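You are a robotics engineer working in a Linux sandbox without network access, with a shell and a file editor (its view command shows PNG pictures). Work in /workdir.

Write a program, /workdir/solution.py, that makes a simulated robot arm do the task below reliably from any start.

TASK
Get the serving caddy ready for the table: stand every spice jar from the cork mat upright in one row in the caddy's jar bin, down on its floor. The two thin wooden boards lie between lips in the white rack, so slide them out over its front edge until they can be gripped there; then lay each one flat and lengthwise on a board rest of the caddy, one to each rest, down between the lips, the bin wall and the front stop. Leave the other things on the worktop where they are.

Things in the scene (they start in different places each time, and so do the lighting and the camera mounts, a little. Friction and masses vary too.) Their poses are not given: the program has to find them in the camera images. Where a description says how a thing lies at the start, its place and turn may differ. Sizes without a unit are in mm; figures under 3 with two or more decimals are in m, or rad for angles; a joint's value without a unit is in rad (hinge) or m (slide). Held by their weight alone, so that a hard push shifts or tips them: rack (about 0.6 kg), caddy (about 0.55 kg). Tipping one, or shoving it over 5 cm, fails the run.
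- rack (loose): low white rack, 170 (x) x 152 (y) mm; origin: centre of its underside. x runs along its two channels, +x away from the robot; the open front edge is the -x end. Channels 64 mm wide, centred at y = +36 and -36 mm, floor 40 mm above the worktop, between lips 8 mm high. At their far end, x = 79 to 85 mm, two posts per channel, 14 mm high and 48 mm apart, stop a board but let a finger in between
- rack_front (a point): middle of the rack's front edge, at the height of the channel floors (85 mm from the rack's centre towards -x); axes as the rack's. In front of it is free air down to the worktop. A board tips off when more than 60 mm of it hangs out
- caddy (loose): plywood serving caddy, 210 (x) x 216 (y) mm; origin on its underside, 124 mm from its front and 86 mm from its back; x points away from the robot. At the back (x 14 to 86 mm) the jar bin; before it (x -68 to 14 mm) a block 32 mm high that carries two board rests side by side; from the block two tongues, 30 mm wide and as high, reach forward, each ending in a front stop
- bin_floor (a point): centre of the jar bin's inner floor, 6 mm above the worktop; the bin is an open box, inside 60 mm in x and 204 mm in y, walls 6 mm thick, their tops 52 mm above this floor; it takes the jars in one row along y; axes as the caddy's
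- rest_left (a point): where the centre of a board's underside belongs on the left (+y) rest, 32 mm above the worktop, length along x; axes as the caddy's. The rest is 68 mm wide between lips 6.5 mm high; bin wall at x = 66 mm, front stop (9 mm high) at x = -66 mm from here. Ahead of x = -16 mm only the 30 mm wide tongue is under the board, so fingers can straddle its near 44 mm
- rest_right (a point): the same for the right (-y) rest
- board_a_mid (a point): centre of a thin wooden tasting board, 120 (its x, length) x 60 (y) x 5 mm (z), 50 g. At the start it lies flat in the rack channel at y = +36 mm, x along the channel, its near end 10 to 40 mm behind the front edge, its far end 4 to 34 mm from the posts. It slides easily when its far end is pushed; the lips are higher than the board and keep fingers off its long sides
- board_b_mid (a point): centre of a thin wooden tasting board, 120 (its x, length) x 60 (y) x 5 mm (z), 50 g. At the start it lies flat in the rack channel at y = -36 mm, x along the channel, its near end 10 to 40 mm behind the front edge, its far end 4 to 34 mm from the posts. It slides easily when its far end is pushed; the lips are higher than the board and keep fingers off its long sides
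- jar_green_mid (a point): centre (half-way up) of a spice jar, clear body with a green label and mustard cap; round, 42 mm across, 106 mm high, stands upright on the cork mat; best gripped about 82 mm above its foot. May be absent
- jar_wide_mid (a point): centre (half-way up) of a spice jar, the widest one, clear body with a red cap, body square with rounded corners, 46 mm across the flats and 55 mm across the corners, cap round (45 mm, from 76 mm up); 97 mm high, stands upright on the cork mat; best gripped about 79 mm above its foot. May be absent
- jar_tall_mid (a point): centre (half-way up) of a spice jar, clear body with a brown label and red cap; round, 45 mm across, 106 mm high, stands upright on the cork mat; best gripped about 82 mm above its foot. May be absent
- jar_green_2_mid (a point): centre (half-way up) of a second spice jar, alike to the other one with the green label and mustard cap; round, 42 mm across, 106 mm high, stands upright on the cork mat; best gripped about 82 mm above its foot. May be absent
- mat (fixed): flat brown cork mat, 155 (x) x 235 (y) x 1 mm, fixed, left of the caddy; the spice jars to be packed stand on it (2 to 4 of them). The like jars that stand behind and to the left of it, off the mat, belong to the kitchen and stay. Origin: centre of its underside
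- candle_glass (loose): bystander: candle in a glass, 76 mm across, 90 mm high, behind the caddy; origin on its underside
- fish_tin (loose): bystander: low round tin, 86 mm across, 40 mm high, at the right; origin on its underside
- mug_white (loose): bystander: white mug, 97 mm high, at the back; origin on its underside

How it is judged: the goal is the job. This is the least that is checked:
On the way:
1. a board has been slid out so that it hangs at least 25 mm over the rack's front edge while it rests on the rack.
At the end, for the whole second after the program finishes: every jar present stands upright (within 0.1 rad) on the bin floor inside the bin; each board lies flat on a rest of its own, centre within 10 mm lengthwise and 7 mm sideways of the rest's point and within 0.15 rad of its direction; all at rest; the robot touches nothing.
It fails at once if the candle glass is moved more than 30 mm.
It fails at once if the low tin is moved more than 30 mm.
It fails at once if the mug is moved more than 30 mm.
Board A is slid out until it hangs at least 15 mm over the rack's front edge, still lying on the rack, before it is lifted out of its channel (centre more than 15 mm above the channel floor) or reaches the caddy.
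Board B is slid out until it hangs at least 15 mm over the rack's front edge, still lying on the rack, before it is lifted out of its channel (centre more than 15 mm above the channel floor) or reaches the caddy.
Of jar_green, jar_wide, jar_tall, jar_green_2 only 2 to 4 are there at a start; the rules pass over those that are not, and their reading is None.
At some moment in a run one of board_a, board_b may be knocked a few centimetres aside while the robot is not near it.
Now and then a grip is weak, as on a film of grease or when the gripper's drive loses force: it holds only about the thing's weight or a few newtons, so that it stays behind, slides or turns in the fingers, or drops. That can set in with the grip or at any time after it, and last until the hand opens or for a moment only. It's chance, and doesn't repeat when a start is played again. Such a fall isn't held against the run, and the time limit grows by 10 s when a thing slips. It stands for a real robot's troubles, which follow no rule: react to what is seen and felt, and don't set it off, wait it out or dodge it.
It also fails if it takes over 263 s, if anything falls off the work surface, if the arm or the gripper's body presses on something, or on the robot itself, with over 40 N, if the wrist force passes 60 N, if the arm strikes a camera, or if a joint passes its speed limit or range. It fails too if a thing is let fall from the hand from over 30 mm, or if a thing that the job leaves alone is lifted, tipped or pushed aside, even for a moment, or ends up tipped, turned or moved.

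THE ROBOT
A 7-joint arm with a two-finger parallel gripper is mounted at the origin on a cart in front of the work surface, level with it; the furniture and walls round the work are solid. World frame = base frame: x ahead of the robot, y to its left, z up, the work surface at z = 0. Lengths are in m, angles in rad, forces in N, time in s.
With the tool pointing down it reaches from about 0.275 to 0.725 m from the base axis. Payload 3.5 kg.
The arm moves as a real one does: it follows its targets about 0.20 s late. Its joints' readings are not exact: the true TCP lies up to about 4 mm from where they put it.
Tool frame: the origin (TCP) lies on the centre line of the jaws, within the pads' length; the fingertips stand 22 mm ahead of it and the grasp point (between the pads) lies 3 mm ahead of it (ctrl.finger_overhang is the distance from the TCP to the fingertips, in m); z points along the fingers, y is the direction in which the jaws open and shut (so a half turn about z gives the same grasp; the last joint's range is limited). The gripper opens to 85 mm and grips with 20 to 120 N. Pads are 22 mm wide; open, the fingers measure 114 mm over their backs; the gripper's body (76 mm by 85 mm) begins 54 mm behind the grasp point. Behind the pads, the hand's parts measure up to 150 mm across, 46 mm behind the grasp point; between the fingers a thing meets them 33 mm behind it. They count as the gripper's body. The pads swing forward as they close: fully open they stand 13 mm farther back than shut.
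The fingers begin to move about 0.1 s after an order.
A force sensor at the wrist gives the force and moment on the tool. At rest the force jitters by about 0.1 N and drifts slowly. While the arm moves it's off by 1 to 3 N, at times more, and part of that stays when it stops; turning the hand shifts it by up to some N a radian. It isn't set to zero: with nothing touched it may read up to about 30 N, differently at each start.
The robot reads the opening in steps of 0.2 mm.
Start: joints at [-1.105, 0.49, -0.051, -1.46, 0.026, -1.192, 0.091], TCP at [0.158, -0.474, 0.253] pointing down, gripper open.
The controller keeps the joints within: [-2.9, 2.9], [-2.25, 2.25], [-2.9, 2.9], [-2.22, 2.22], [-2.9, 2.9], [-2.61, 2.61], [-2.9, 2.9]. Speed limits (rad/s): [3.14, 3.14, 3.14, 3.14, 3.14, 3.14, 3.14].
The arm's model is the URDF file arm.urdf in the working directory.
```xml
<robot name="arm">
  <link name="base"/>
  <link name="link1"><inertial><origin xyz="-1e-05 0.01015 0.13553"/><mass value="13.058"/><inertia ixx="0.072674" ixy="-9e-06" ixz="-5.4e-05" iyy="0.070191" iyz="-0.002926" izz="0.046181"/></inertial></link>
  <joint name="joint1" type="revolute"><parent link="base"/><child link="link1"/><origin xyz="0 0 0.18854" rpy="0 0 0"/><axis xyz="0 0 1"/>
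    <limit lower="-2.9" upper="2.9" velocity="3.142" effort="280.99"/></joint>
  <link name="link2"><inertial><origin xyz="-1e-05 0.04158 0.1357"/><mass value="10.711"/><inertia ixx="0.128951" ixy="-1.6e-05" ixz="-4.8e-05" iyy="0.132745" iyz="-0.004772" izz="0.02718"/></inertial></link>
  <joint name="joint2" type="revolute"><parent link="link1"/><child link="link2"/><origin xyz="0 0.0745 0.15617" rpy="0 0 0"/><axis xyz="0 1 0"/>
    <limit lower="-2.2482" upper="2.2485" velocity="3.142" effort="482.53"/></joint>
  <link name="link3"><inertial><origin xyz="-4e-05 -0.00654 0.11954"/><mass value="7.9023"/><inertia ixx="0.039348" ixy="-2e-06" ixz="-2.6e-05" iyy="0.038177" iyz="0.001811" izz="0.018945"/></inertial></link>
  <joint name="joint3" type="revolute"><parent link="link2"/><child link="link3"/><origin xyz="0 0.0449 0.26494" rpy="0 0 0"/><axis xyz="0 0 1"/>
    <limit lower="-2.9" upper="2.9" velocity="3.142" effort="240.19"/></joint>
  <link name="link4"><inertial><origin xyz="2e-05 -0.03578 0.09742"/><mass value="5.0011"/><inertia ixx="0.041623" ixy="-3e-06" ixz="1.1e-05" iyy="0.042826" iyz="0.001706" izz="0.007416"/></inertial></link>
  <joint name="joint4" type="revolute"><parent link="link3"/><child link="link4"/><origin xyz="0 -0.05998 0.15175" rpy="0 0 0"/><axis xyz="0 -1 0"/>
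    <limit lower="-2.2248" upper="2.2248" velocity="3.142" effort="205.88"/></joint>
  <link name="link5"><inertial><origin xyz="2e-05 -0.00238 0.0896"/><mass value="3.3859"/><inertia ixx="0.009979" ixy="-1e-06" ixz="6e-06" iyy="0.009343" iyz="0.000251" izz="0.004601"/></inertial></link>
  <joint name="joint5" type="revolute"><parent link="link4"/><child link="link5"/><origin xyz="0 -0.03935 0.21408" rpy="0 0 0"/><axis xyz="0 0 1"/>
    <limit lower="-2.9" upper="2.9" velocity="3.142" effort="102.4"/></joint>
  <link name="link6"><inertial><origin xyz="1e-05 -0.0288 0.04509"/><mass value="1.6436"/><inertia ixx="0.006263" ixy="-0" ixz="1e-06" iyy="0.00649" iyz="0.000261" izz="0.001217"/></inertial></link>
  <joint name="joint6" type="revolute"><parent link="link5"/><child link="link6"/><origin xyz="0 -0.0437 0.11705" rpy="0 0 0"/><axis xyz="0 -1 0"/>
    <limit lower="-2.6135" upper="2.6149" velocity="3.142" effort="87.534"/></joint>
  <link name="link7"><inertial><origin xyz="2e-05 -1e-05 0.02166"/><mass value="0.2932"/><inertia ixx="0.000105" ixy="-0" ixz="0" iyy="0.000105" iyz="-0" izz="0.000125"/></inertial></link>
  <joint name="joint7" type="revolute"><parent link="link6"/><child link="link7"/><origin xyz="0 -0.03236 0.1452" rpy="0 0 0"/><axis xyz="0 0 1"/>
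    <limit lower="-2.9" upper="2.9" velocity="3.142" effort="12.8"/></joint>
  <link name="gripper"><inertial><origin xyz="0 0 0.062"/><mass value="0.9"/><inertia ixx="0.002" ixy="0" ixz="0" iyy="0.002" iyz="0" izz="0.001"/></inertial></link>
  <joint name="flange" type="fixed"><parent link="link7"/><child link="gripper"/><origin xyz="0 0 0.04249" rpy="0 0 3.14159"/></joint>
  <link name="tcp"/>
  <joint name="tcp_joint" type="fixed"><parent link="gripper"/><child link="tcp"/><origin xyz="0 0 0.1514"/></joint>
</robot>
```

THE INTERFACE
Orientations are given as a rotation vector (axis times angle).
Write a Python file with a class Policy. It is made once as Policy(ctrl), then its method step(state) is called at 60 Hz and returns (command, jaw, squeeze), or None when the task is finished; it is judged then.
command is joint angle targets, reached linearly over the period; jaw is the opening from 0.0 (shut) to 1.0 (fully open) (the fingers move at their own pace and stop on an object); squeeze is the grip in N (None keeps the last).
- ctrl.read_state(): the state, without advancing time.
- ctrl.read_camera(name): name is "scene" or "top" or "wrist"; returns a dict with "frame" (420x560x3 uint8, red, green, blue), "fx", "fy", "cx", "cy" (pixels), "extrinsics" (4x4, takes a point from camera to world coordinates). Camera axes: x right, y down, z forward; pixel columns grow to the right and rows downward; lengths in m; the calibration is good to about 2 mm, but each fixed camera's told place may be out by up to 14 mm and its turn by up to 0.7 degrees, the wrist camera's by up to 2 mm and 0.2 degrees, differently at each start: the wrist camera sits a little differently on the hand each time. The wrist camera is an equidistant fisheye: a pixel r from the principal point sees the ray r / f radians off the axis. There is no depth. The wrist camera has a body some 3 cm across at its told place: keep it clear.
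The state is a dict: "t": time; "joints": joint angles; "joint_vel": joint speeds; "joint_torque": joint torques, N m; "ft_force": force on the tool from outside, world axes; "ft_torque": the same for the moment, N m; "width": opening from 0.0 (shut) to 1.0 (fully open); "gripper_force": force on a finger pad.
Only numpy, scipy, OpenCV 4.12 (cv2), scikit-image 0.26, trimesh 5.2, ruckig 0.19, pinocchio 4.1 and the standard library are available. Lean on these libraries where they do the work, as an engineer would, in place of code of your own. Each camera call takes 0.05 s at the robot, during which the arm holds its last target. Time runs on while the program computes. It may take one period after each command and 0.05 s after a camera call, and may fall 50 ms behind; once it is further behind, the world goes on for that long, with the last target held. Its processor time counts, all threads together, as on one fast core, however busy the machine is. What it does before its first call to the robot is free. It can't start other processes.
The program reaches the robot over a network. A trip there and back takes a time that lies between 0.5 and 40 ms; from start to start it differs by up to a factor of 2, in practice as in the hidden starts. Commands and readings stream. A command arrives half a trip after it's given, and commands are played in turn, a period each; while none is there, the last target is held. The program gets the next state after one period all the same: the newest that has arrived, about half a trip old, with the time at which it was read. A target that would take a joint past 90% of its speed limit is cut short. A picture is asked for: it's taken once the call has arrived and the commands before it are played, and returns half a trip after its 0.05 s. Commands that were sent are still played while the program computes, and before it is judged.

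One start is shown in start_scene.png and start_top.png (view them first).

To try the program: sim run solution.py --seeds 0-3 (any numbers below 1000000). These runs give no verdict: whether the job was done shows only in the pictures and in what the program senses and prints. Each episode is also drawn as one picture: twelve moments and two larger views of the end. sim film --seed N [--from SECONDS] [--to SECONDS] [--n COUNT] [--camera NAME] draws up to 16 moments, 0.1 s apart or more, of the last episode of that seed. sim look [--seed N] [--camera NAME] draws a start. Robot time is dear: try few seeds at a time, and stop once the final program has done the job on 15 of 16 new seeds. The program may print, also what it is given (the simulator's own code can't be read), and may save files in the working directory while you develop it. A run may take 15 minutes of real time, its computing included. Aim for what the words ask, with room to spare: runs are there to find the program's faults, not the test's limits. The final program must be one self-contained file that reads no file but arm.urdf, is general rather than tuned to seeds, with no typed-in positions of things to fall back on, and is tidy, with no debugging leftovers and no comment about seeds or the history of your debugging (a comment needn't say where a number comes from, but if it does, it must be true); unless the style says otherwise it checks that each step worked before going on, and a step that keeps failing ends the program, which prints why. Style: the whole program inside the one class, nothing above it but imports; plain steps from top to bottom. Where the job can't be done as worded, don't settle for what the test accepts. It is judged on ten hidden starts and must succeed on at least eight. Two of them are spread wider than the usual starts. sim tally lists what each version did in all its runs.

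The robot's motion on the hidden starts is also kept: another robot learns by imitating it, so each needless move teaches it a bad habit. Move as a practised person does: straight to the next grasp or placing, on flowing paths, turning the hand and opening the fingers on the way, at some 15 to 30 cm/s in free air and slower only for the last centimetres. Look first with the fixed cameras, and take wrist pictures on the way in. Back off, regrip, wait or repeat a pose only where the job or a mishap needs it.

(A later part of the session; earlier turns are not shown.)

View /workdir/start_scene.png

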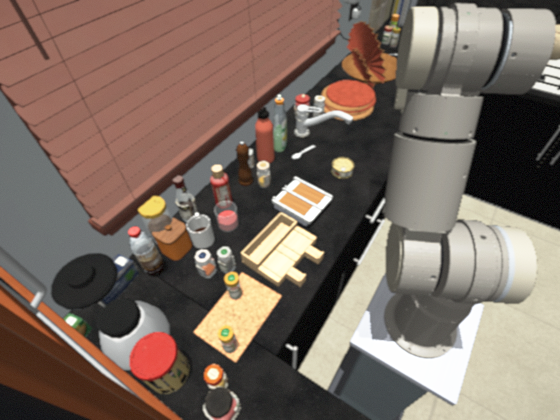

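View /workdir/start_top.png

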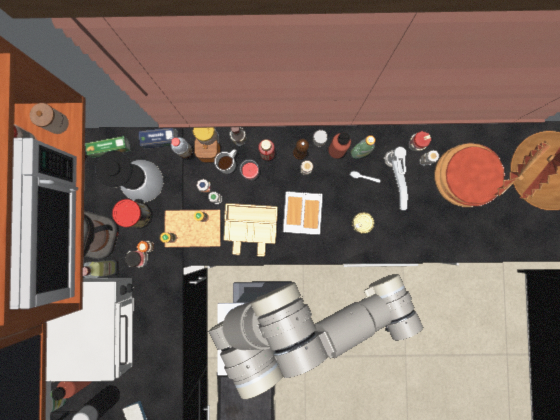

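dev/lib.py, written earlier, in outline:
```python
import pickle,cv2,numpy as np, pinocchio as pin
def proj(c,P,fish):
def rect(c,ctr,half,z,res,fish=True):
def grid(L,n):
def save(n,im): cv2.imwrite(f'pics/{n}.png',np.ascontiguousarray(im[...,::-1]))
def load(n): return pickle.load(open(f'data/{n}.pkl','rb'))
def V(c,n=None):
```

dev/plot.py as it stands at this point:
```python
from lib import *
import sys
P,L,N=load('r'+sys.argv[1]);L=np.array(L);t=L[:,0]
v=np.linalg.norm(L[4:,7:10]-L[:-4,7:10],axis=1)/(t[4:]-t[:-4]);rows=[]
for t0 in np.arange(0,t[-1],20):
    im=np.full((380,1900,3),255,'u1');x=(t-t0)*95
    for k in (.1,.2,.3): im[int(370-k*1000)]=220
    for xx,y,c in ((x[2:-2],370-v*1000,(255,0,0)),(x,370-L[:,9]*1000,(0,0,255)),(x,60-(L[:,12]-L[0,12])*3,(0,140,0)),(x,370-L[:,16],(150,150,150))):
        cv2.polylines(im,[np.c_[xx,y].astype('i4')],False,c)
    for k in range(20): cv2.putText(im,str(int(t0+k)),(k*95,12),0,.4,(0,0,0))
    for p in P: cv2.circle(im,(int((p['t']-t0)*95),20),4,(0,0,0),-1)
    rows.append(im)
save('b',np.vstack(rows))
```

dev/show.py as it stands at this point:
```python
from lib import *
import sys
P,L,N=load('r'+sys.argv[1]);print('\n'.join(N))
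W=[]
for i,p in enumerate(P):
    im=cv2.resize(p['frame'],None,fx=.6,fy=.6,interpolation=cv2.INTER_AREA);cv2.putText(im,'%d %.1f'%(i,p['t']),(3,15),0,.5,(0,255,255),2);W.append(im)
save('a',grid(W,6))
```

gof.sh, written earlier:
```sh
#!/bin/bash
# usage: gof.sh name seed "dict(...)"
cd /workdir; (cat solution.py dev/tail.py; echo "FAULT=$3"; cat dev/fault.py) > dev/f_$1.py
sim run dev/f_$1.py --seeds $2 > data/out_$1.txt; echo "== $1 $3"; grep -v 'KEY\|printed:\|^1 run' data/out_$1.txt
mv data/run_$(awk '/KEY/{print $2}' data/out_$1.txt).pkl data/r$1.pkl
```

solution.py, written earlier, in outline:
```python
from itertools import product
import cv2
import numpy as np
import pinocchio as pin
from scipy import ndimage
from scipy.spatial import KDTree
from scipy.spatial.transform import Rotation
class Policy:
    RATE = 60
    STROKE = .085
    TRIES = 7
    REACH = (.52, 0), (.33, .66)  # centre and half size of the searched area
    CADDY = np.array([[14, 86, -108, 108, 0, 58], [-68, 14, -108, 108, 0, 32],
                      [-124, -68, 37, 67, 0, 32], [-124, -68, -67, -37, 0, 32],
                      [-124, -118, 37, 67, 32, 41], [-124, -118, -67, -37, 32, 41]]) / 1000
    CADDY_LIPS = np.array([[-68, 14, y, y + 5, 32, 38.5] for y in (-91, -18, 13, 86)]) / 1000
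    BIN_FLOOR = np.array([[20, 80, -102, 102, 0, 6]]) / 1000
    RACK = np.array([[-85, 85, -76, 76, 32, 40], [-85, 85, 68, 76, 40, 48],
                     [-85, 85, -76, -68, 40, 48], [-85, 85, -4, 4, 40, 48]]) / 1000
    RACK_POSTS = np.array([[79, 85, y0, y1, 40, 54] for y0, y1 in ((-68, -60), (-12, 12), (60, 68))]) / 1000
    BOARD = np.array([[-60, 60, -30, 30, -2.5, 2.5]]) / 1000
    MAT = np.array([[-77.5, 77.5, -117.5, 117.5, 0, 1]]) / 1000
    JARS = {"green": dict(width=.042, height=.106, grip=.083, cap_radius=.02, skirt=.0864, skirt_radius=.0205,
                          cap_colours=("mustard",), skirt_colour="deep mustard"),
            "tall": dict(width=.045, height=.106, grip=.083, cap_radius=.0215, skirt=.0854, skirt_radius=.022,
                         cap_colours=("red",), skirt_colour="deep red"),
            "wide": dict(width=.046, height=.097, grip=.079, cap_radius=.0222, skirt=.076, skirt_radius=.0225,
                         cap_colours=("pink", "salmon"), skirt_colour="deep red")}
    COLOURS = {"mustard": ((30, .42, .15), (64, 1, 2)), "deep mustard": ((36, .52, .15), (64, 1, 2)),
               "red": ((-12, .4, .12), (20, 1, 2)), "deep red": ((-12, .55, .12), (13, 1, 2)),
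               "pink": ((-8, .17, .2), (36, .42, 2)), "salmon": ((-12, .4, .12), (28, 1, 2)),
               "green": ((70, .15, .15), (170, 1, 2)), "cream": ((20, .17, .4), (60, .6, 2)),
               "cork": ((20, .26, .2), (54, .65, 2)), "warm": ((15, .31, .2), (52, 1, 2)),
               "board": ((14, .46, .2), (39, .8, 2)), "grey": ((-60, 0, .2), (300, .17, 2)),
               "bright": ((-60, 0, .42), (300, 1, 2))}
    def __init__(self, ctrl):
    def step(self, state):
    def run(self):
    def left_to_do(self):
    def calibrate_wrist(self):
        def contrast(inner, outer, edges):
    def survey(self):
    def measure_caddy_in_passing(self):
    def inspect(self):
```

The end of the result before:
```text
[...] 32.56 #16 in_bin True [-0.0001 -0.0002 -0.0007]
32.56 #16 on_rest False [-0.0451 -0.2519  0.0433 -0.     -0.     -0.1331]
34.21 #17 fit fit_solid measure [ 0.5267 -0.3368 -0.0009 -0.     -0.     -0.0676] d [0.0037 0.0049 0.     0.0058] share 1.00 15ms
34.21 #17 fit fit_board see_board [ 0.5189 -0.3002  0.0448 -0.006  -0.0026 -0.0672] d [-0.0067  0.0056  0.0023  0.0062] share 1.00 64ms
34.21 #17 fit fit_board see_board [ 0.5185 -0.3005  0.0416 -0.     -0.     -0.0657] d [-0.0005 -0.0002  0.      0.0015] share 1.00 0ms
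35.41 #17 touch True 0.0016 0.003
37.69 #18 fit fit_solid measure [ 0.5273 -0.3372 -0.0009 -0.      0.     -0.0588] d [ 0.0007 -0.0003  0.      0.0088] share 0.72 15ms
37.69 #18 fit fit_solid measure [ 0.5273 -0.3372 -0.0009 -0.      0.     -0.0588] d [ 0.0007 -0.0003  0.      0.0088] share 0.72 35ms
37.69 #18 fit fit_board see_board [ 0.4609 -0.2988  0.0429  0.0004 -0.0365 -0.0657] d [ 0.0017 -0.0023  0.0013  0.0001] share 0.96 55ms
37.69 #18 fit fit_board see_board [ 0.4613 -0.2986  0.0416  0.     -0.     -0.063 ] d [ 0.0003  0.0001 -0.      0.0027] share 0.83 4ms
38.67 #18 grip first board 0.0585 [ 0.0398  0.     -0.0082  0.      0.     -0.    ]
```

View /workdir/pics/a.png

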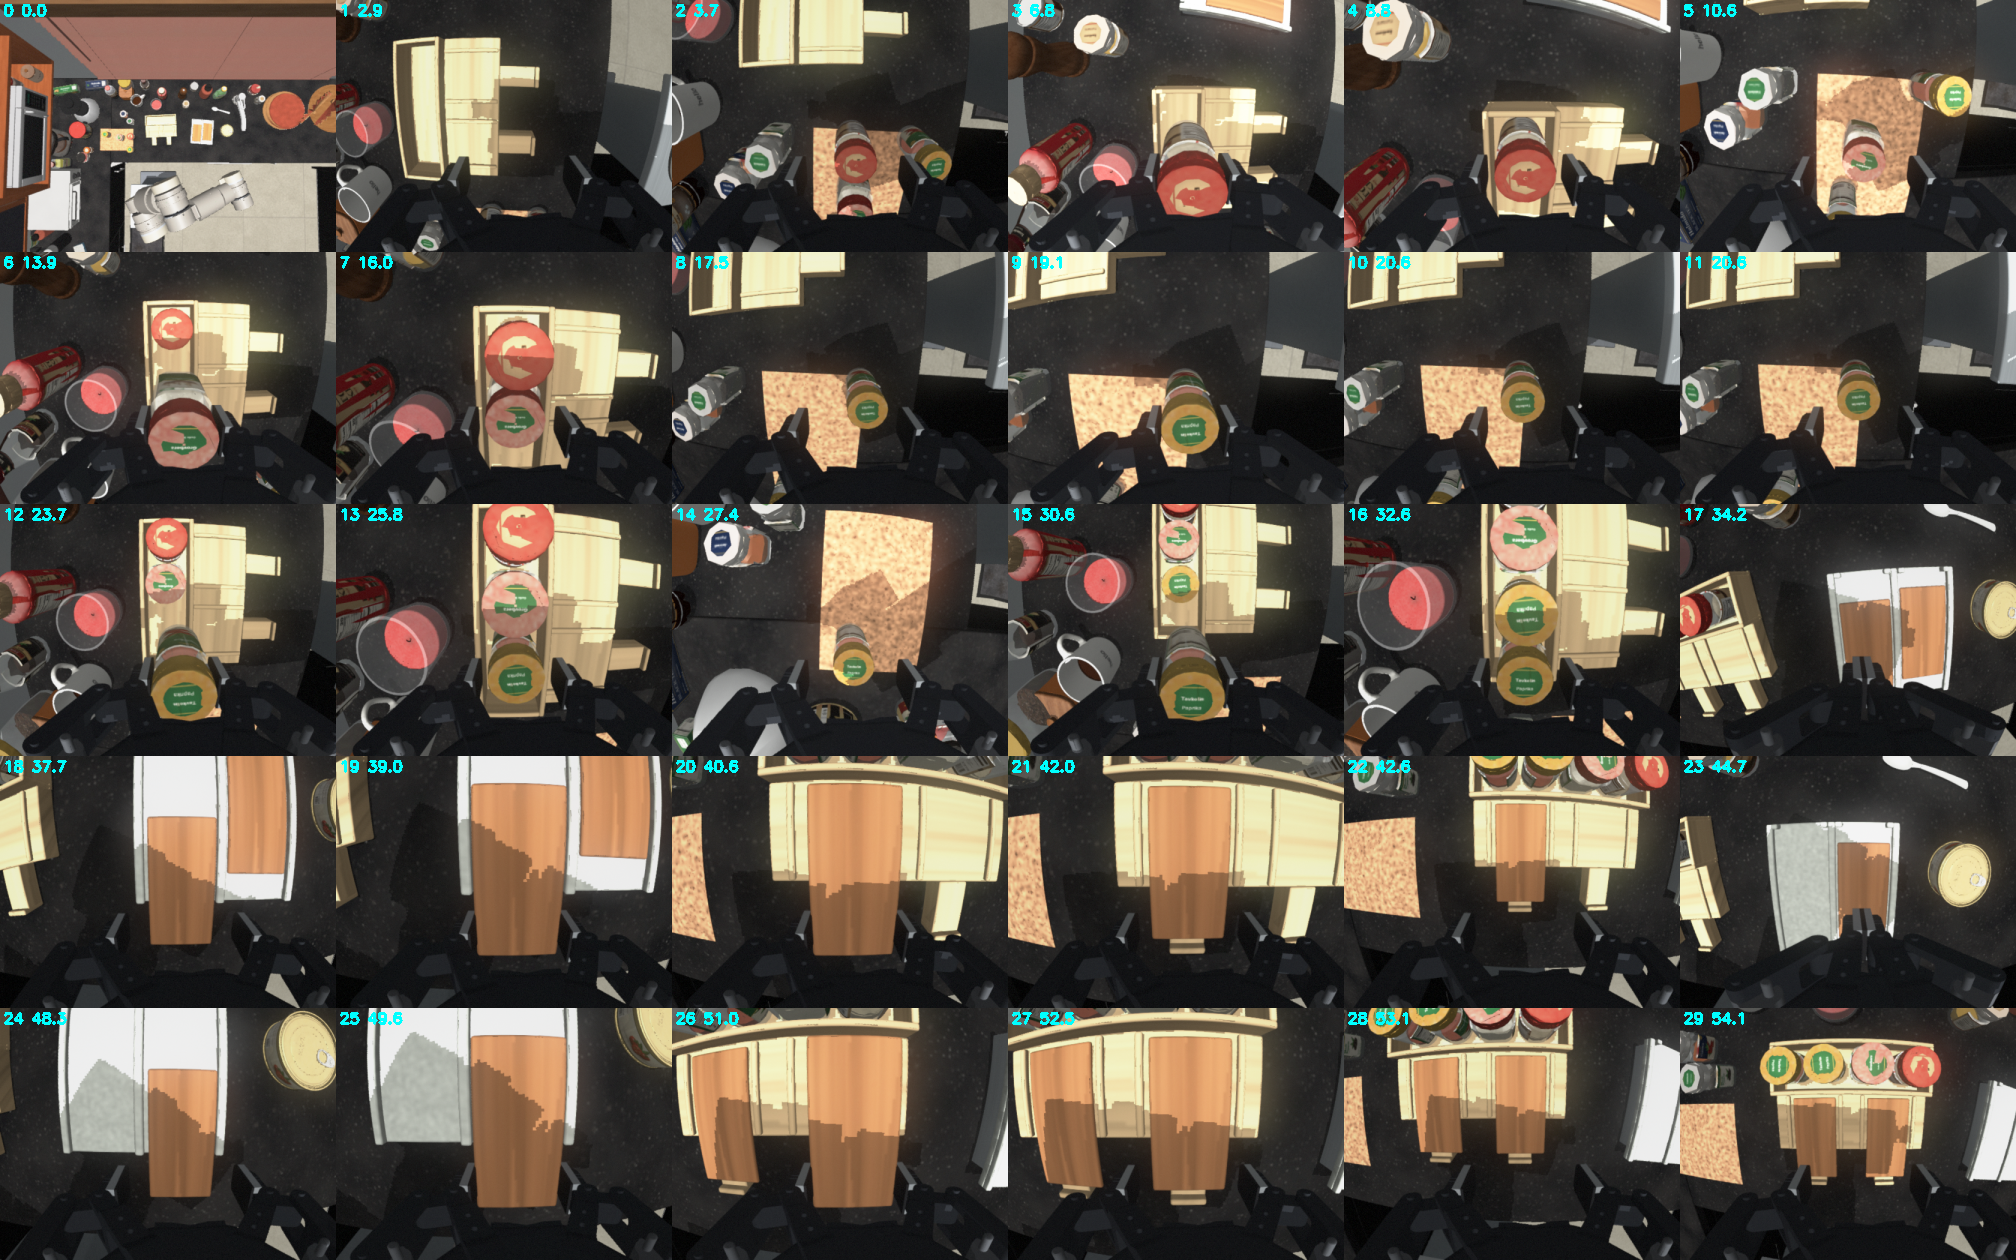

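```bash
cd /workdir; cat > dev/t15.py <<'EOF'
from lib import *
import re,sys
from solution import Policy
p=Policy.__new__(Policy);p.ctrl=type('c',(),{'finger_overhang':.022})
for s in sys.argv[1:]:
    P,L,N=load('r'+s);top=V(P[0])
    rk=[np.array(m[1].split(),float) for l in N if (m:=re.search(r'#0 fit fit_solid \S+ \[(.*?)\].*share 1.00',l))]
    rk=[r for r in rk if r[1]<-.17][0];out=[]
    for lane in(.036,-.036):
        q,sh=p.fit_board(top,p.around(p.on(rk,0,lane,.0425),x=(.02,.002)),[.01,.003,0,0,0,.02],reaches=(2,2));out.append((p.within(rk,q)[:2]*1e3).round())
    seen=[];last=None;done=set()
    for l in N:
        m=re.search(r'#(\d+) fit (fit_solid measure|fit_board see_board) \[(.*?)\]',l)
        if not m: continue
        q=np.array(m[3].split(),float)
        if 'solid' in m[2]:
            if q[1]<-.17: last=(m[1],q)
        elif last and last[0]==m[1] and m[1] not in done: done.add(m[1]);seen.append((p.within(last[1],q)[:2]*1e3).round().tolist())
    print(s,*out,seen)
EOF
sed -i '1a import sys;sys.path.insert(0,"/workdir")' dev/t15.py; python dev/t15.py 2 20 21 22 25 26 27 64 23 24 51 9 34; python dev/plot.py 64
```

View /workdir/pics/b.png

```text
2 [-7. 36.] [-11. -35.] [[-7.0, 37.0], [-68.0, 33.0], [-11.0, -35.0], [-69.0, -37.0]]
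20 [-9. 35.] [ -4. -35.] [[-8.0, 38.0], [-69.0, 34.0], [-3.0, -35.0], [-69.0, -38.0]]
21 [23. 39.] [  4. -35.] [[14.0, 36.0], [-68.0, 36.0], [5.0, -36.0], [-69.0, -37.0]]
22 [-14.  36.] [-15. -36.] [[-13.0, 36.0], [-68.0, 34.0], [-14.0, -36.0], [-68.0, -38.0]]
25 [-12.  35.] [ 12. -35.] [[-11.0, 36.0], [-68.0, 35.0], [12.0, -36.0], [-68.0, -38.0]]
26 [ 2. 36.] [ -4. -36.] [[0.0, 35.0], [-1.0, 36.0], [-0.0, 36.0], [-66.0, 34.0], [-6.0, -36.0], [-8.0, -36.0], [-7.0, -36.0], [-67.0, -38.0]]
27 [-7. 36.] [-10. -35.] [[-6.0, 36.0], [-67.0, 35.0], [-10.0, -36.0], [-67.0, -38.0]]
64 [-11.  36.] [  1. -36.] [[-10.0, 36.0], [-69.0, 34.0], [2.0, -36.0], [-69.0, -38.0]]
23 [18. 38.] [ -5. -35.] [[7.0, 35.0], [-69.0, 37.0], [-4.0, -37.0], [-70.0, -37.0]]
24 [ 7. 36.] [ -2. -35.] [[7.0, 36.0], [-69.0, 35.0], [-3.0, -36.0], [-69.0, -38.0]]
51 [-3. 36.] [  9. -35.] [[-2.0, 36.0], [-67.0, 35.0], [9.0, -36.0], [-68.0, -38.0]]
9 [-16.  37.] [-15. -35.] [[-14.0, 36.0], [-68.0, 35.0], [-13.0, -36.0], [-68.0, -38.0]]
34 [-0. 36.] [  5. -35.] [[1.0, 35.0], [-68.0, 34.0], [-71.0, 35.0], [6.0, -36.0], [-69.0, -38.0]]
```

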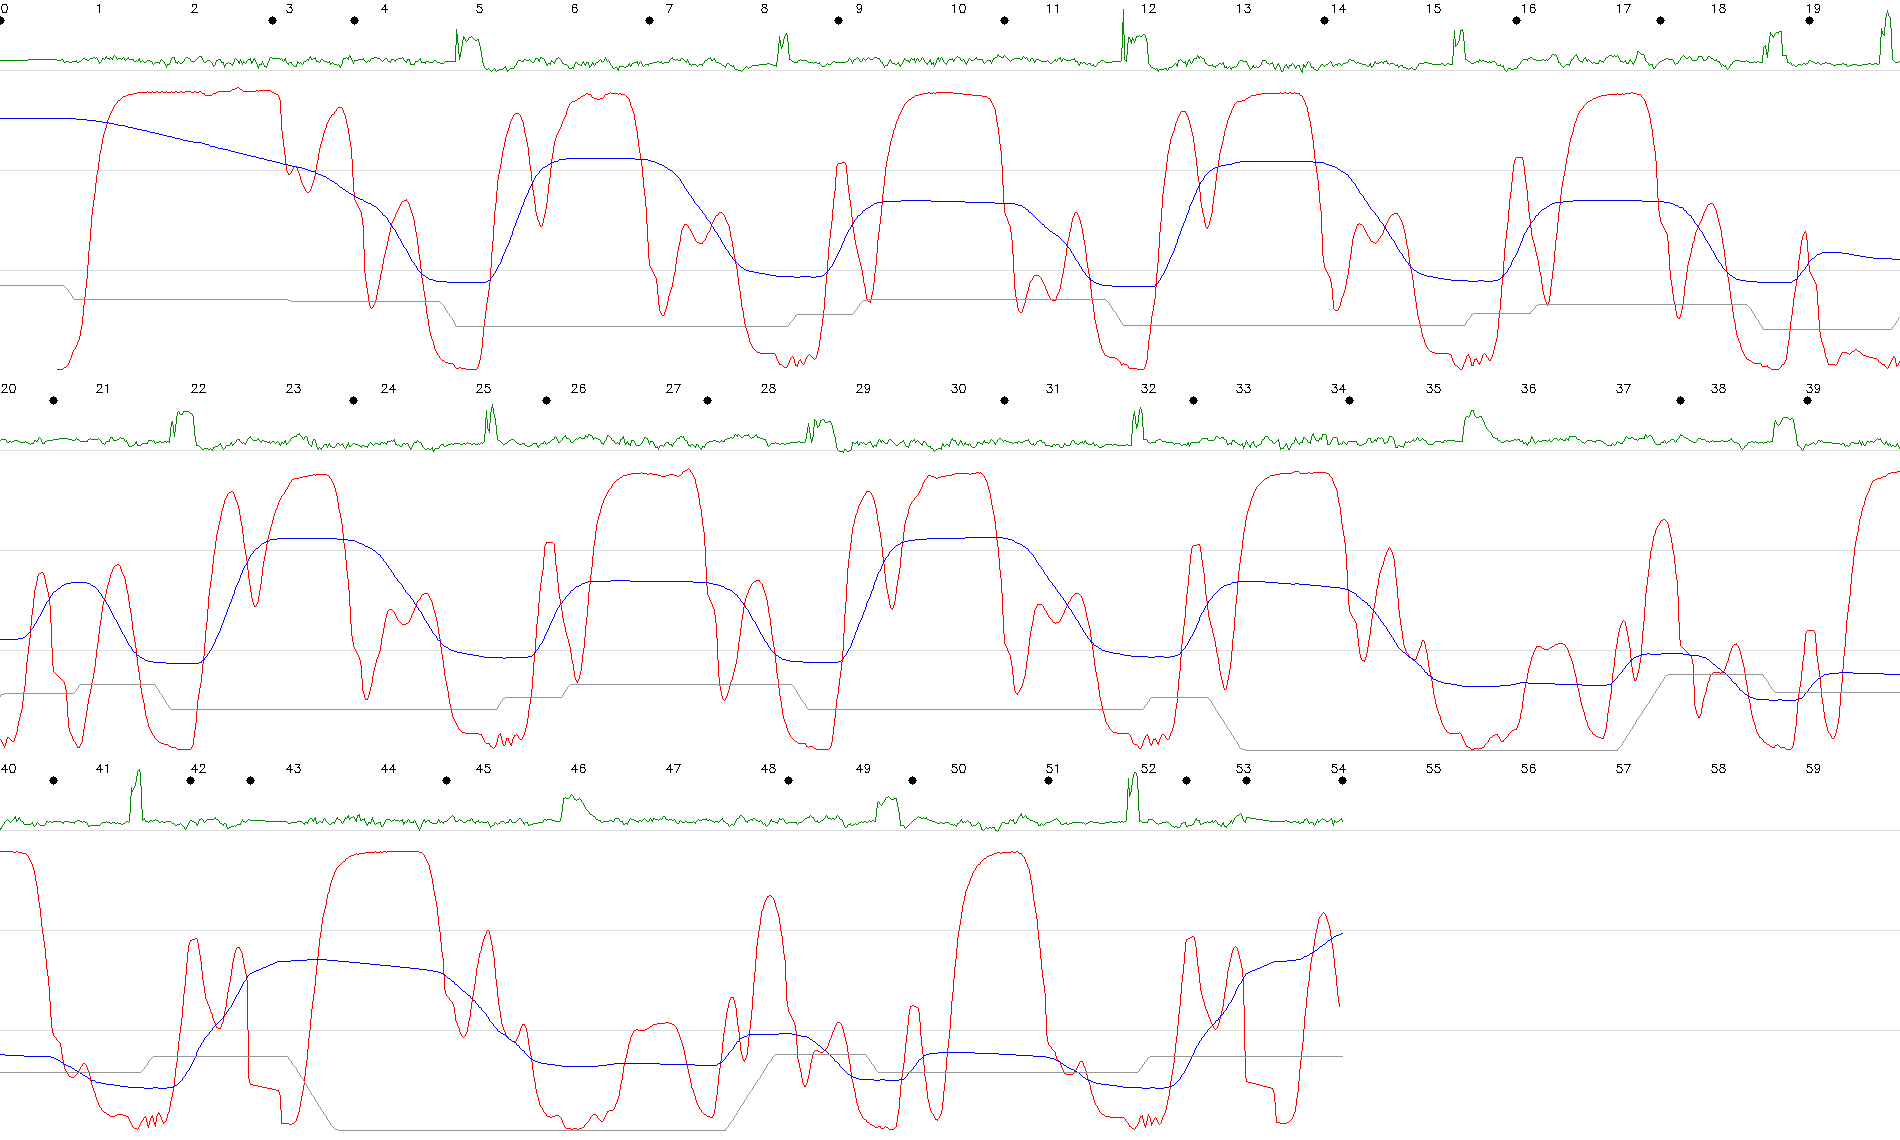

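```bash
cd /workdir; python dev/show.py D | cut -c1-170 | tail -14
dev/gof.sh E 10 "dict(only='board',put=('rack',-.01,.012,.0515,.2),knock=True)" &
dev/gof.sh G 33 "dict(only='board',put=('rack',.0,.062,.0515,-.05),knock=True)" &
dev/gof.sh H 47 "dict(only='jar',topple=(-1.2,.75))" & 
dev/gof.sh I 55 "dict(only='jar',topple=(-2.2,.75),shift=(-.08,0))" & wait
```

```text
7.66 #3 fit fit_board see_board [ 0.4322 -0.3222  0.0415  0.0034 -0.0089 -0.1811] d [-0.0021  0.0004 -0.0008 -0.0151] share 1.00 63ms
7.66 #3 fit fit_board see_board [ 0.4323 -0.3223  0.0423  0.     -0.     -0.1799] d [ 0.0002 -0.     -0.      0.0012] share 1.00 4ms
8.59 #3 grip first board 0.0585 [ 0.0398  0.     -0.0082  0.      0.     -0.    ]
8.94 #4 fit fit_board see_load [ 0.0419  0.0005 -0.0085 -0.0014 -0.0396  0.0064] d [ 0.0021  0.0005 -0.0003  0.0064] share 0.96 47ms
9.41 #4 FAULT [ 0.3877 -0.301   0.0774 -0.0002 -0.0003 -0.1734]
9.53 #4 BRAKE
9.74 #5 fit fit_board see_load [ 0.0428  0.0005 -0.0101  0.0001  0.0045  0.0037] d [ 0.003   0.0005 -0.002   0.0037] share 0.93 47ms
9.74 #6 fit fit_board see_load [ 0.0427  0.0005 -0.0101  0.0003  0.0035  0.0034] d [ 0.003   0.0005 -0.002   0.0034] share 0.93 51ms
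11.01 #7 fit fit_board see_load [ 0.0429  0.0005 -0.0103  0.0001  0.0145  0.0037] d [ 0.0031  0.0005 -0.0021  0.0037] share 0.93 51ms
11.01 #7 fit fit_solid measure [ 0.4944 -0.1014  0.0009 -0.      0.     -0.1408] d [0.0017 0.0011 0.0011 0.0046] share 1.00 19ms
11.87 #7 touch True -0.0005 0.003
12.47 #8 fit fit_board see_board [ 0.4502 -0.0424  0.0349  0.0041 -0.0038 -0.1392] d [-0.      0.0002 -0.0005  0.0016] share 0.92 15ms
12.47 #8 fit fit_board see_board [ 0.4502 -0.0424  0.0354  0.     -0.     -0.1397] d [ 0.     -0.     -0.     -0.0005] share 0.93 4ms
12.47 #8 on_rest True [-0.052   0.0522  0.0345  0.     -0.      0.0011]
== E dict(only='board',put=('rack',-.01,.012,.0515,.2),knock=True)
seed 10: ran (16.54 s, 0.33 s of it while the program computed)
  peaks (forces smoothed over 0.04 s; joint_speed as a share of its limit): {'wrist_N': 16.42, 'joint_speed': 0.45}
    10.9 s, first board: the hand bumped into something
    The caddy is ready.
seed 10 drawn, picture: /workdir/pics/film_105_10.png
== G dict(only='board',put=('rack',.0,.062,.0515,-.05),knock=True)
seed 33: ran (22.67 s, 0.33 s of it while the program computed)
  peaks (forces smoothed over 0.04 s; joint_speed as a share of its limit): {'wrist_N': 12.82, 'joint_speed': 0.51}
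    11.6 s, first board: put
    The caddy is ready.
seed 33 drawn, picture: /workdir/pics/film_103_33.png
== H dict(only='jar',topple=(-1.2,.75))
seed 47: ran (15.52 s, 2.65 s of it while the program computed)
  peaks (forces smoothed over 0.04 s; joint_speed as a share of its limit): {'wrist_N': 8.92, 'joint_speed': 0.53}
    9.3 s, wide jar: toppled
    9.9 s, wide jar: the hand finds no room to stand it up
    10.7 s, wide jar: the hand finds no room to stand it up
    11.4 s, wide jar: the hand finds no room to stand it up
    12.2 s, wide jar: the hand finds no room to stand it up
    13.0 s, wide jar: the hand finds no room to stand it up
    13.9 s, wide jar: the hand finds no room to stand it up
    Stopped: the wide jar failed 7 times; last: the hand finds no room to stand it up
seed 47 drawn, picture: /workdir/pics/film_102_47.png
== I dict(only='jar',topple=(-2.2,.75),shift=(-.08,0))
seed 55: ran (39.92 s, 1.17 s of it while the program computed)
  peaks (forces smoothed over 0.04 s; joint_speed as a share of its limit): {'wrist_N': 15.19, 'joint_speed': 0.9}
    9.7 s, tall jar: toppled
    13.6 s, tall jar: it does not lie where it was seen
    The caddy is ready.
seed 55 drawn, picture: /workdir/pics/film_104_55.png
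```

```bash
cd /workdir; python dev/show.py G | grep -v 'spot_board\|find_solid' | cut -c1-170 | tail -24; cp pics/a.png pics/aG.png;  python dev/show.py H | grep -v find_solid| cut -c1-170 | head -12;cp pics/a.png pics/aH.png;  python dev/show.py I | grep -v find_solid| cut -c1-170 ; python -c "
import cv2,numpy as np
cv2.imwrite('pics/a.png',np.vstack([cv2.imread('pics/aG.png'),cv2.imread('pics/aH.png')[:252],cv2.imread('pics/a.png')]))"
python - <<'EOF'
import sys;sys.path.insert(0,'dev')
from lib import *
P,L,N=load('rI');L=np.array(L);v=np.diff(L[:,19:26],axis=0)/np.maximum(np.diff(L[:,0]),1/60)[:,None]
k=np.abs(v).max(1).argmax();print(L[k,0],v[k],L[k,19:26],L[k,1:7])
EOF
```

View /workdir/pics/a.png

```text
5.65 #2 touch True 0.0004 0.003
7.98 #3 fit fit_solid measure [ 0.5267 -0.3641  0.0003  0.     -0.     -0.0846] d [-0.001   0.0008 -0.      0.008 ] share 0.72 16ms
7.98 #3 fit fit_solid measure [ 0.5267 -0.3641  0.0003  0.     -0.     -0.0846] d [-0.001   0.0008 -0.      0.008 ] share 0.72 34ms
7.98 #3 fit fit_board see_board [ 0.4617 -0.3235  0.043  -0.0012 -0.0341 -0.1009] d [ 0.0005  0.0006  0.0002 -0.0148] share 0.96 62ms
7.98 #3 fit fit_board fit_level_board [ 0.462  -0.3234  0.0415 -0.     -0.     -0.0981] d [ 0.0003  0.0001 -0.0013  0.0028] share 0.99 8ms
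8.92 #3 grip first board 0.0585 [ 0.0398  0.     -0.0082  0.      0.     -0.    ]
11.57 #3 BRAKE
11.57 #3 on_rest False [ 0.0148 -0.274   0.0425  0.     -0.     -0.1054]
12.25 #4 fit fit_solid measure [ 0.5269 -0.3645  0.0003  0.     -0.     -0.0854] d [ 0.0002 -0.0004 -0.     -0.0008] share 0.66 11ms
12.25 #4 fit fit_solid measure [ 0.5279 -0.3522  0.0003  0.     -0.     -0.0872] d [ 0.0013  0.0119  0.     -0.0027] share 0.56 43ms
12.25 #4 fit fit_board see_board [ 0.5309 -0.3062  0.0435  0.003   0.0022 -0.0811] d [0.0012 0.022  0.0007 0.0034] share 1.00 44ms
12.25 #4 fit fit_board fit_level_board [ 0.5312 -0.3067  0.0487 -0.      0.     -0.0717] d [ 0.0003 -0.0004 -0.0021  0.0095] share 0.84 7ms
13.58 #4 touch True 0.0001 0.003
15.98 #5 fit fit_solid measure [ 0.5266 -0.3641  0.0003  0.     -0.     -0.0863] d [-0.0003  0.0004 -0.     -0.0009] share 0.97 15ms
15.98 #5 fit fit_board see_board [ 0.4617 -0.3101  0.0435  0.0637  0.0123  0.0098] d [-0.0004 -0.0093 -0.0073  0.0814] share 0.92 55ms
15.98 #5 fit fit_board fit_level_board [ 0.4617 -0.3099  0.044   0.     -0.      0.0084] d [ 0.0001  0.0001 -0.0068 -0.0014] share 0.90 6ms
17.03 #5 grip first board 0.0578 [ 0.039  -0.     -0.0084  0.      0.     -0.    ]
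17.40 #6 fit fit_board see_load [ 0.0396  0.0006 -0.0089  0.0024 -0.0329 -0.0023] d [ 0.0006  0.0006 -0.0004 -0.0023] share 1.00 48ms
18.98 #7 fit fit_board see_load [ 0.0394  0.0006 -0.0084  0.0012 -0.0287 -0.0014] d [ 0.0004  0.0006  0.     -0.0014] share 0.96 48ms
18.98 #7 fit fit_solid measure [ 0.5108 -0.0519  0.0003  0.      0.      0.0219] d [0.0016 0.0026 0.     0.0011] share 1.00 19ms
19.88 #7 touch True -0.0005 0.003
20.50 #8 fit fit_board see_board [ 0.4576 -0.0001  0.0329  0.0061 -0.0029  0.0232] d [-0.0001  0.0009 -0.0019  0.0013] share 1.00 15ms
20.50 #8 fit fit_board fit_level_board [ 0.4576 -0.0001  0.0329  0.     -0.      0.0234] d [ 0.0001  0.     -0.0019  0.0003] share 0.99 4ms
20.50 #8 on_rest True [-0.052   0.053   0.0345 -0.     -0.      0.0015]
0.00 #-1 fit calibrate_wrist run [ 0.0005  0.0013 -0.0013 -0.      0.     -0.    ] d [ 0.0005  0.0013 -0.0013 -0.    ] share 1.00 3ms
2.82 #1 fit fit_solid measure [ 0.5016 -0.0122 -0.0004 -0.      0.      0.1537] d [ 0.0071 -0.0078 -0.0004  0.0156] share 0.12 28ms
2.82 #1 fit fit_solid measure [ 0.4783 -0.0193  0.0032  0.      0.      0.1529] d [-0.0162 -0.0149  0.0032  0.0148] share 0.87 59ms
2.82 #1 in_bin False [-0.0249  0.2605 -0.0092]
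3.68 #2 fit fit_jar see_jar [ 0.4725  0.1797 -0.0001  0.      0.     -0.    ] d [-0.0003  0.0023 -0.0001 -0.    ] share 0.65 12ms
5.20 #2 grip wide jar 0.0449 [-0.0003 -0.     -0.0831 -0.      0.      0.    ]
9.30 #2 BRAKE
9.30 #3 fit fit_lying_jar spot_jar [ 0.4889  0.1392  0.023  -0.     -0.     -1.1245] d [ 0.0003 -0.0004  0.     -1.1245] share 0.85 43ms
9.30 #3 fit fit_lying_jar spot_jar [ 0.4833  0.1275  0.023   0.     -0.      3.0203] d [-0.0054 -0.0121 -0.      0.9203] share 0.32 48ms
9.30 #3 fit fit_lying_jar spot_jar [ 0.4889  0.1392  0.023  -0.      0.     -1.1255] d [ 0.0002 -0.0004  0.      0.9745] share 0.85 43ms
9.90 #4 fit fit_lying_jar spot_jar [ 0.4889  0.1391  0.0232  0.      0.     -1.1191] d [ 0.0009 -0.0005  0.0002 -1.1191] share 0.91 39ms
9.90 #4 fit fit_lying_jar spot_jar [ 0.4836  0.1312  0.0231  0.     -0.      2.8693] d [-0.0044 -0.0084  0.0001  0.7693] share 0.29 39ms
0.00 #-1 fit calibrate_wrist run [ 0.001   0.0014  0.0016 -0.      0.     -0.    ] d [ 0.001   0.0014  0.0016 -0.    ] share 1.00 3ms
2.62 #1 fit fit_solid measure [ 0.5209 -0.0271 -0.0008 -0.     -0.      0.1866] d [ 0.0122 -0.004  -0.0008  0.0198] share 0.97 19ms
2.62 #1 in_bin False [ 0.021   0.2792 -0.0052]
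3.76 #2 fit fit_jar see_jar [ 0.5453  0.2199  0.0008 -0.     -0.     -0.    ] d [ 0.001   0.0012  0.0008 -0.    ] share 0.97 11ms
4.83 #2 grip tall jar 0.0438 [ 0.0001 -0.     -0.0872 -0.     -0.      0.    ]
9.70 #2 BRAKE
9.92 #3 fit fit_lying_jar spot_jar [ 0.4526  0.1894  0.0228 -0.     -0.      1.002 ] d [ 0.0004 -0.0001  0.0003  1.002 ] share 0.43 35ms
9.92 #3 fit fit_lying_jar spot_jar [ 0.4526  0.1894  0.0228 -0.     -0.      1.002 ] d [ 0.0004 -0.0001  0.0003 -1.098 ] share 0.43 43ms
9.92 #3 fit fit_lying_jar spot_jar [ 0.4533  0.1894  0.0224 -0.     -0.     -2.208 ] d [ 0.0011 -0.0002 -0.0001 -0.108 ] share 0.58 47ms
10.94 #4 fit fit_lying_jar spot_jar [0.4534 0.1884 0.0228 0.     0.     1.0069] d [-0.0012  0.0013  0.0003  1.0069] share 0.53 39ms
10.94 #4 fit fit_lying_jar spot_jar [ 0.4534  0.1883  0.0227  0.     -0.      1.0371] d [-0.0011  0.0011  0.0002 -1.0629] share 0.48 43ms
10.94 #4 fit fit_lying_jar spot_jar [ 0.4535  0.1885  0.0227 -0.     -0.     -2.1612] d [-0.0011  0.0014  0.0002 -0.0612] share 0.79 47ms
13.57 #5 fit fit_lying_jar spot_jar [ 0.4548  0.192   0.0226 -0.      0.      0.9972] d [0.0013 0.0022 0.0001 0.9972] share 0.56 40ms
13.57 #5 fit fit_lying_jar spot_jar [0.455  0.1916 0.0228 0.     0.     1.0471] d [ 0.0014  0.0019  0.0003 -1.0529] share 0.46 42ms
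13.57 #5 fit fit_lying_jar spot_jar [ 0.4554  0.1917  0.0229 -0.     -0.     -2.1557] d [ 0.0019  0.002   0.0004 -0.0557] share 0.65 47ms
13.57 #5 BRAKE
13.89 #6 fit fit_lying_jar spot_jar [0.4548 0.1919 0.0227 0.     0.     0.9971] d [0.001  0.0017 0.0002 0.9971] share 0.53 39ms
13.89 #6 fit fit_lying_jar spot_jar [0.4546 0.1916 0.0228 0.     0.     1.05  ] d [ 0.0008  0.0014  0.0003 -1.05  ] share 0.42 43ms
13.89 #6 fit fit_lying_jar spot_jar [ 0.4549  0.1912  0.0225  0.     -0.     -2.2181] d [ 0.0011  0.001  -0.     -0.1181] share 0.52 47ms
14.78 #7 fit fit_lying_jar spot_jar [ 0.4543  0.1916  0.0228 -0.      0.      0.9983] d [0.0004 0.0009 0.0003 0.9983] share 0.53 43ms
14.78 #7 fit fit_lying_jar spot_jar [0.4545 0.1909 0.0225 0.     0.     1.1596] d [ 0.0006  0.0002  0.     -0.9404] share 0.35 45ms
14.78 #7 fit fit_lying_jar spot_jar [ 0.4534  0.1923  0.0225 -0.     -0.     -2.1969] d [-0.0005  0.0016 -0.     -0.0969] share 0.62 51ms
15.63 #8 fit fit_lying_jar spot_jar [ 0.4603  0.1925  0.0224 -0.     -0.     -0.572 ] d [ 0.0078  0.0032 -0.0001 -0.572 ] share 0.31 47ms
15.63 #8 fit fit_lying_jar spot_jar [ 0.4547  0.1904  0.0228 -0.      0.      1.0139] d [ 0.0022  0.001   0.0003 -1.0861] share 0.51 47ms
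15.63 #8 fit fit_lying_jar spot_jar [ 0.4548  0.1902  0.0225  0.     -0.     -2.2169] d [ 0.0023  0.0008  0.     -0.1169] share 0.53 47ms
17.27 #9 fit fit_lying_jar spot_jar [ 0.4531  0.1914  0.0228 -0.     -0.      0.9638] d [-0.0032  0.0034  0.0003  0.9638] share 0.53 27ms
17.27 #9 fit fit_lying_jar spot_jar [ 0.4533  0.1885  0.0225 -0.     -0.      1.3898] d [-0.0031  0.0005  0.     -0.7102] share 0.32 36ms
17.27 #9 fit fit_lying_jar spot_jar [ 0.4524  0.1916  0.0226  0.     -0.     -2.128 ] d [-0.0039  0.0036  0.0001 -0.028 ] share 0.76 40ms
18.90 #10 fit fit_lying_jar spot_jar [ 0.455   0.1915  0.0227 -0.      0.      0.9767] d [0.0017 0.0019 0.0002 0.9767] share 0.49 43ms
18.90 #10 fit fit_lying_jar spot_jar [ 0.4546  0.1912  0.0228  0.     -0.      1.0615] d [ 0.0013  0.0016  0.0003 -1.0385] share 0.47 43ms
18.90 #10 fit fit_lying_jar spot_jar [ 0.4549  0.1913  0.0227 -0.     -0.     -2.1515] d [ 0.0016  0.0017  0.0002 -0.0515] share 0.67 43ms
21.07 #10 grip tall jar 0.0427 [-0.0131  0.     -0.0057 -0.     -0.     -0.    ]
25.15 #10 touch True -0.0001 0.006
27.05 #10 grip tall jar 0.0427 [-0.0119  0.      0.0027  0.     -0.      0.    ]
30.80 #10 touch True -0.0007 0.01
32.22 #10 in_bin False [-0.1414  0.3241 -0.0042]
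32.62 #11 fit fit_jar see_jar [ 0.3779  0.2375  0.0011 -0.     -0.      0.    ] d [-0.0005 -0.0011  0.0001  0.    ] share 0.99 11ms
33.88 #11 grip tall jar 0.0438 [ 0.0002 -0.     -0.0871 -0.     -0.      0.    ]
36.12 #12 fit fit_jar see_load [ 0.0005  0.0003 -0.0878  0.     -0.0006  0.    ] d [ 0.0003  0.0003 -0.0007  0.    ] share 0.96 71ms
36.12 #12 fit fit_jar see_load [ 0.0004  0.0003 -0.0878  0.     -0.      0.    ] d [ 0. -0.  0.  0.] share 0.98 3ms
36.12 #12 fit fit_solid measure [ 0.522  -0.0251 -0.0001  0.     -0.      0.187 ] d [0.0011 0.002  0.0007 0.0003] share 0.90 19ms
37.45 #12 touch True 0.0014 0.003
38.08 #13 fit fit_jar see_jar [ 0.5795 -0.0556  0.0049 -0.     -0.     -0.    ] d [ 0.0009 -0.     -0.001  -0.    ] share 0.97 8ms
38.08 #13 in_bin True [ 0.0009 -0.0002 -0.001 ]
9.6667 [ 0.759   0.0841 -0.0818  1.0022 -2.3475 -1.3685  2.8143] [ 0.4282  0.5841 -0.0581 -1.7757  0.5798 -0.6489  2.0845] [ 0.4653  0.2199  0.17    0.      0.     -2.2   ]
```

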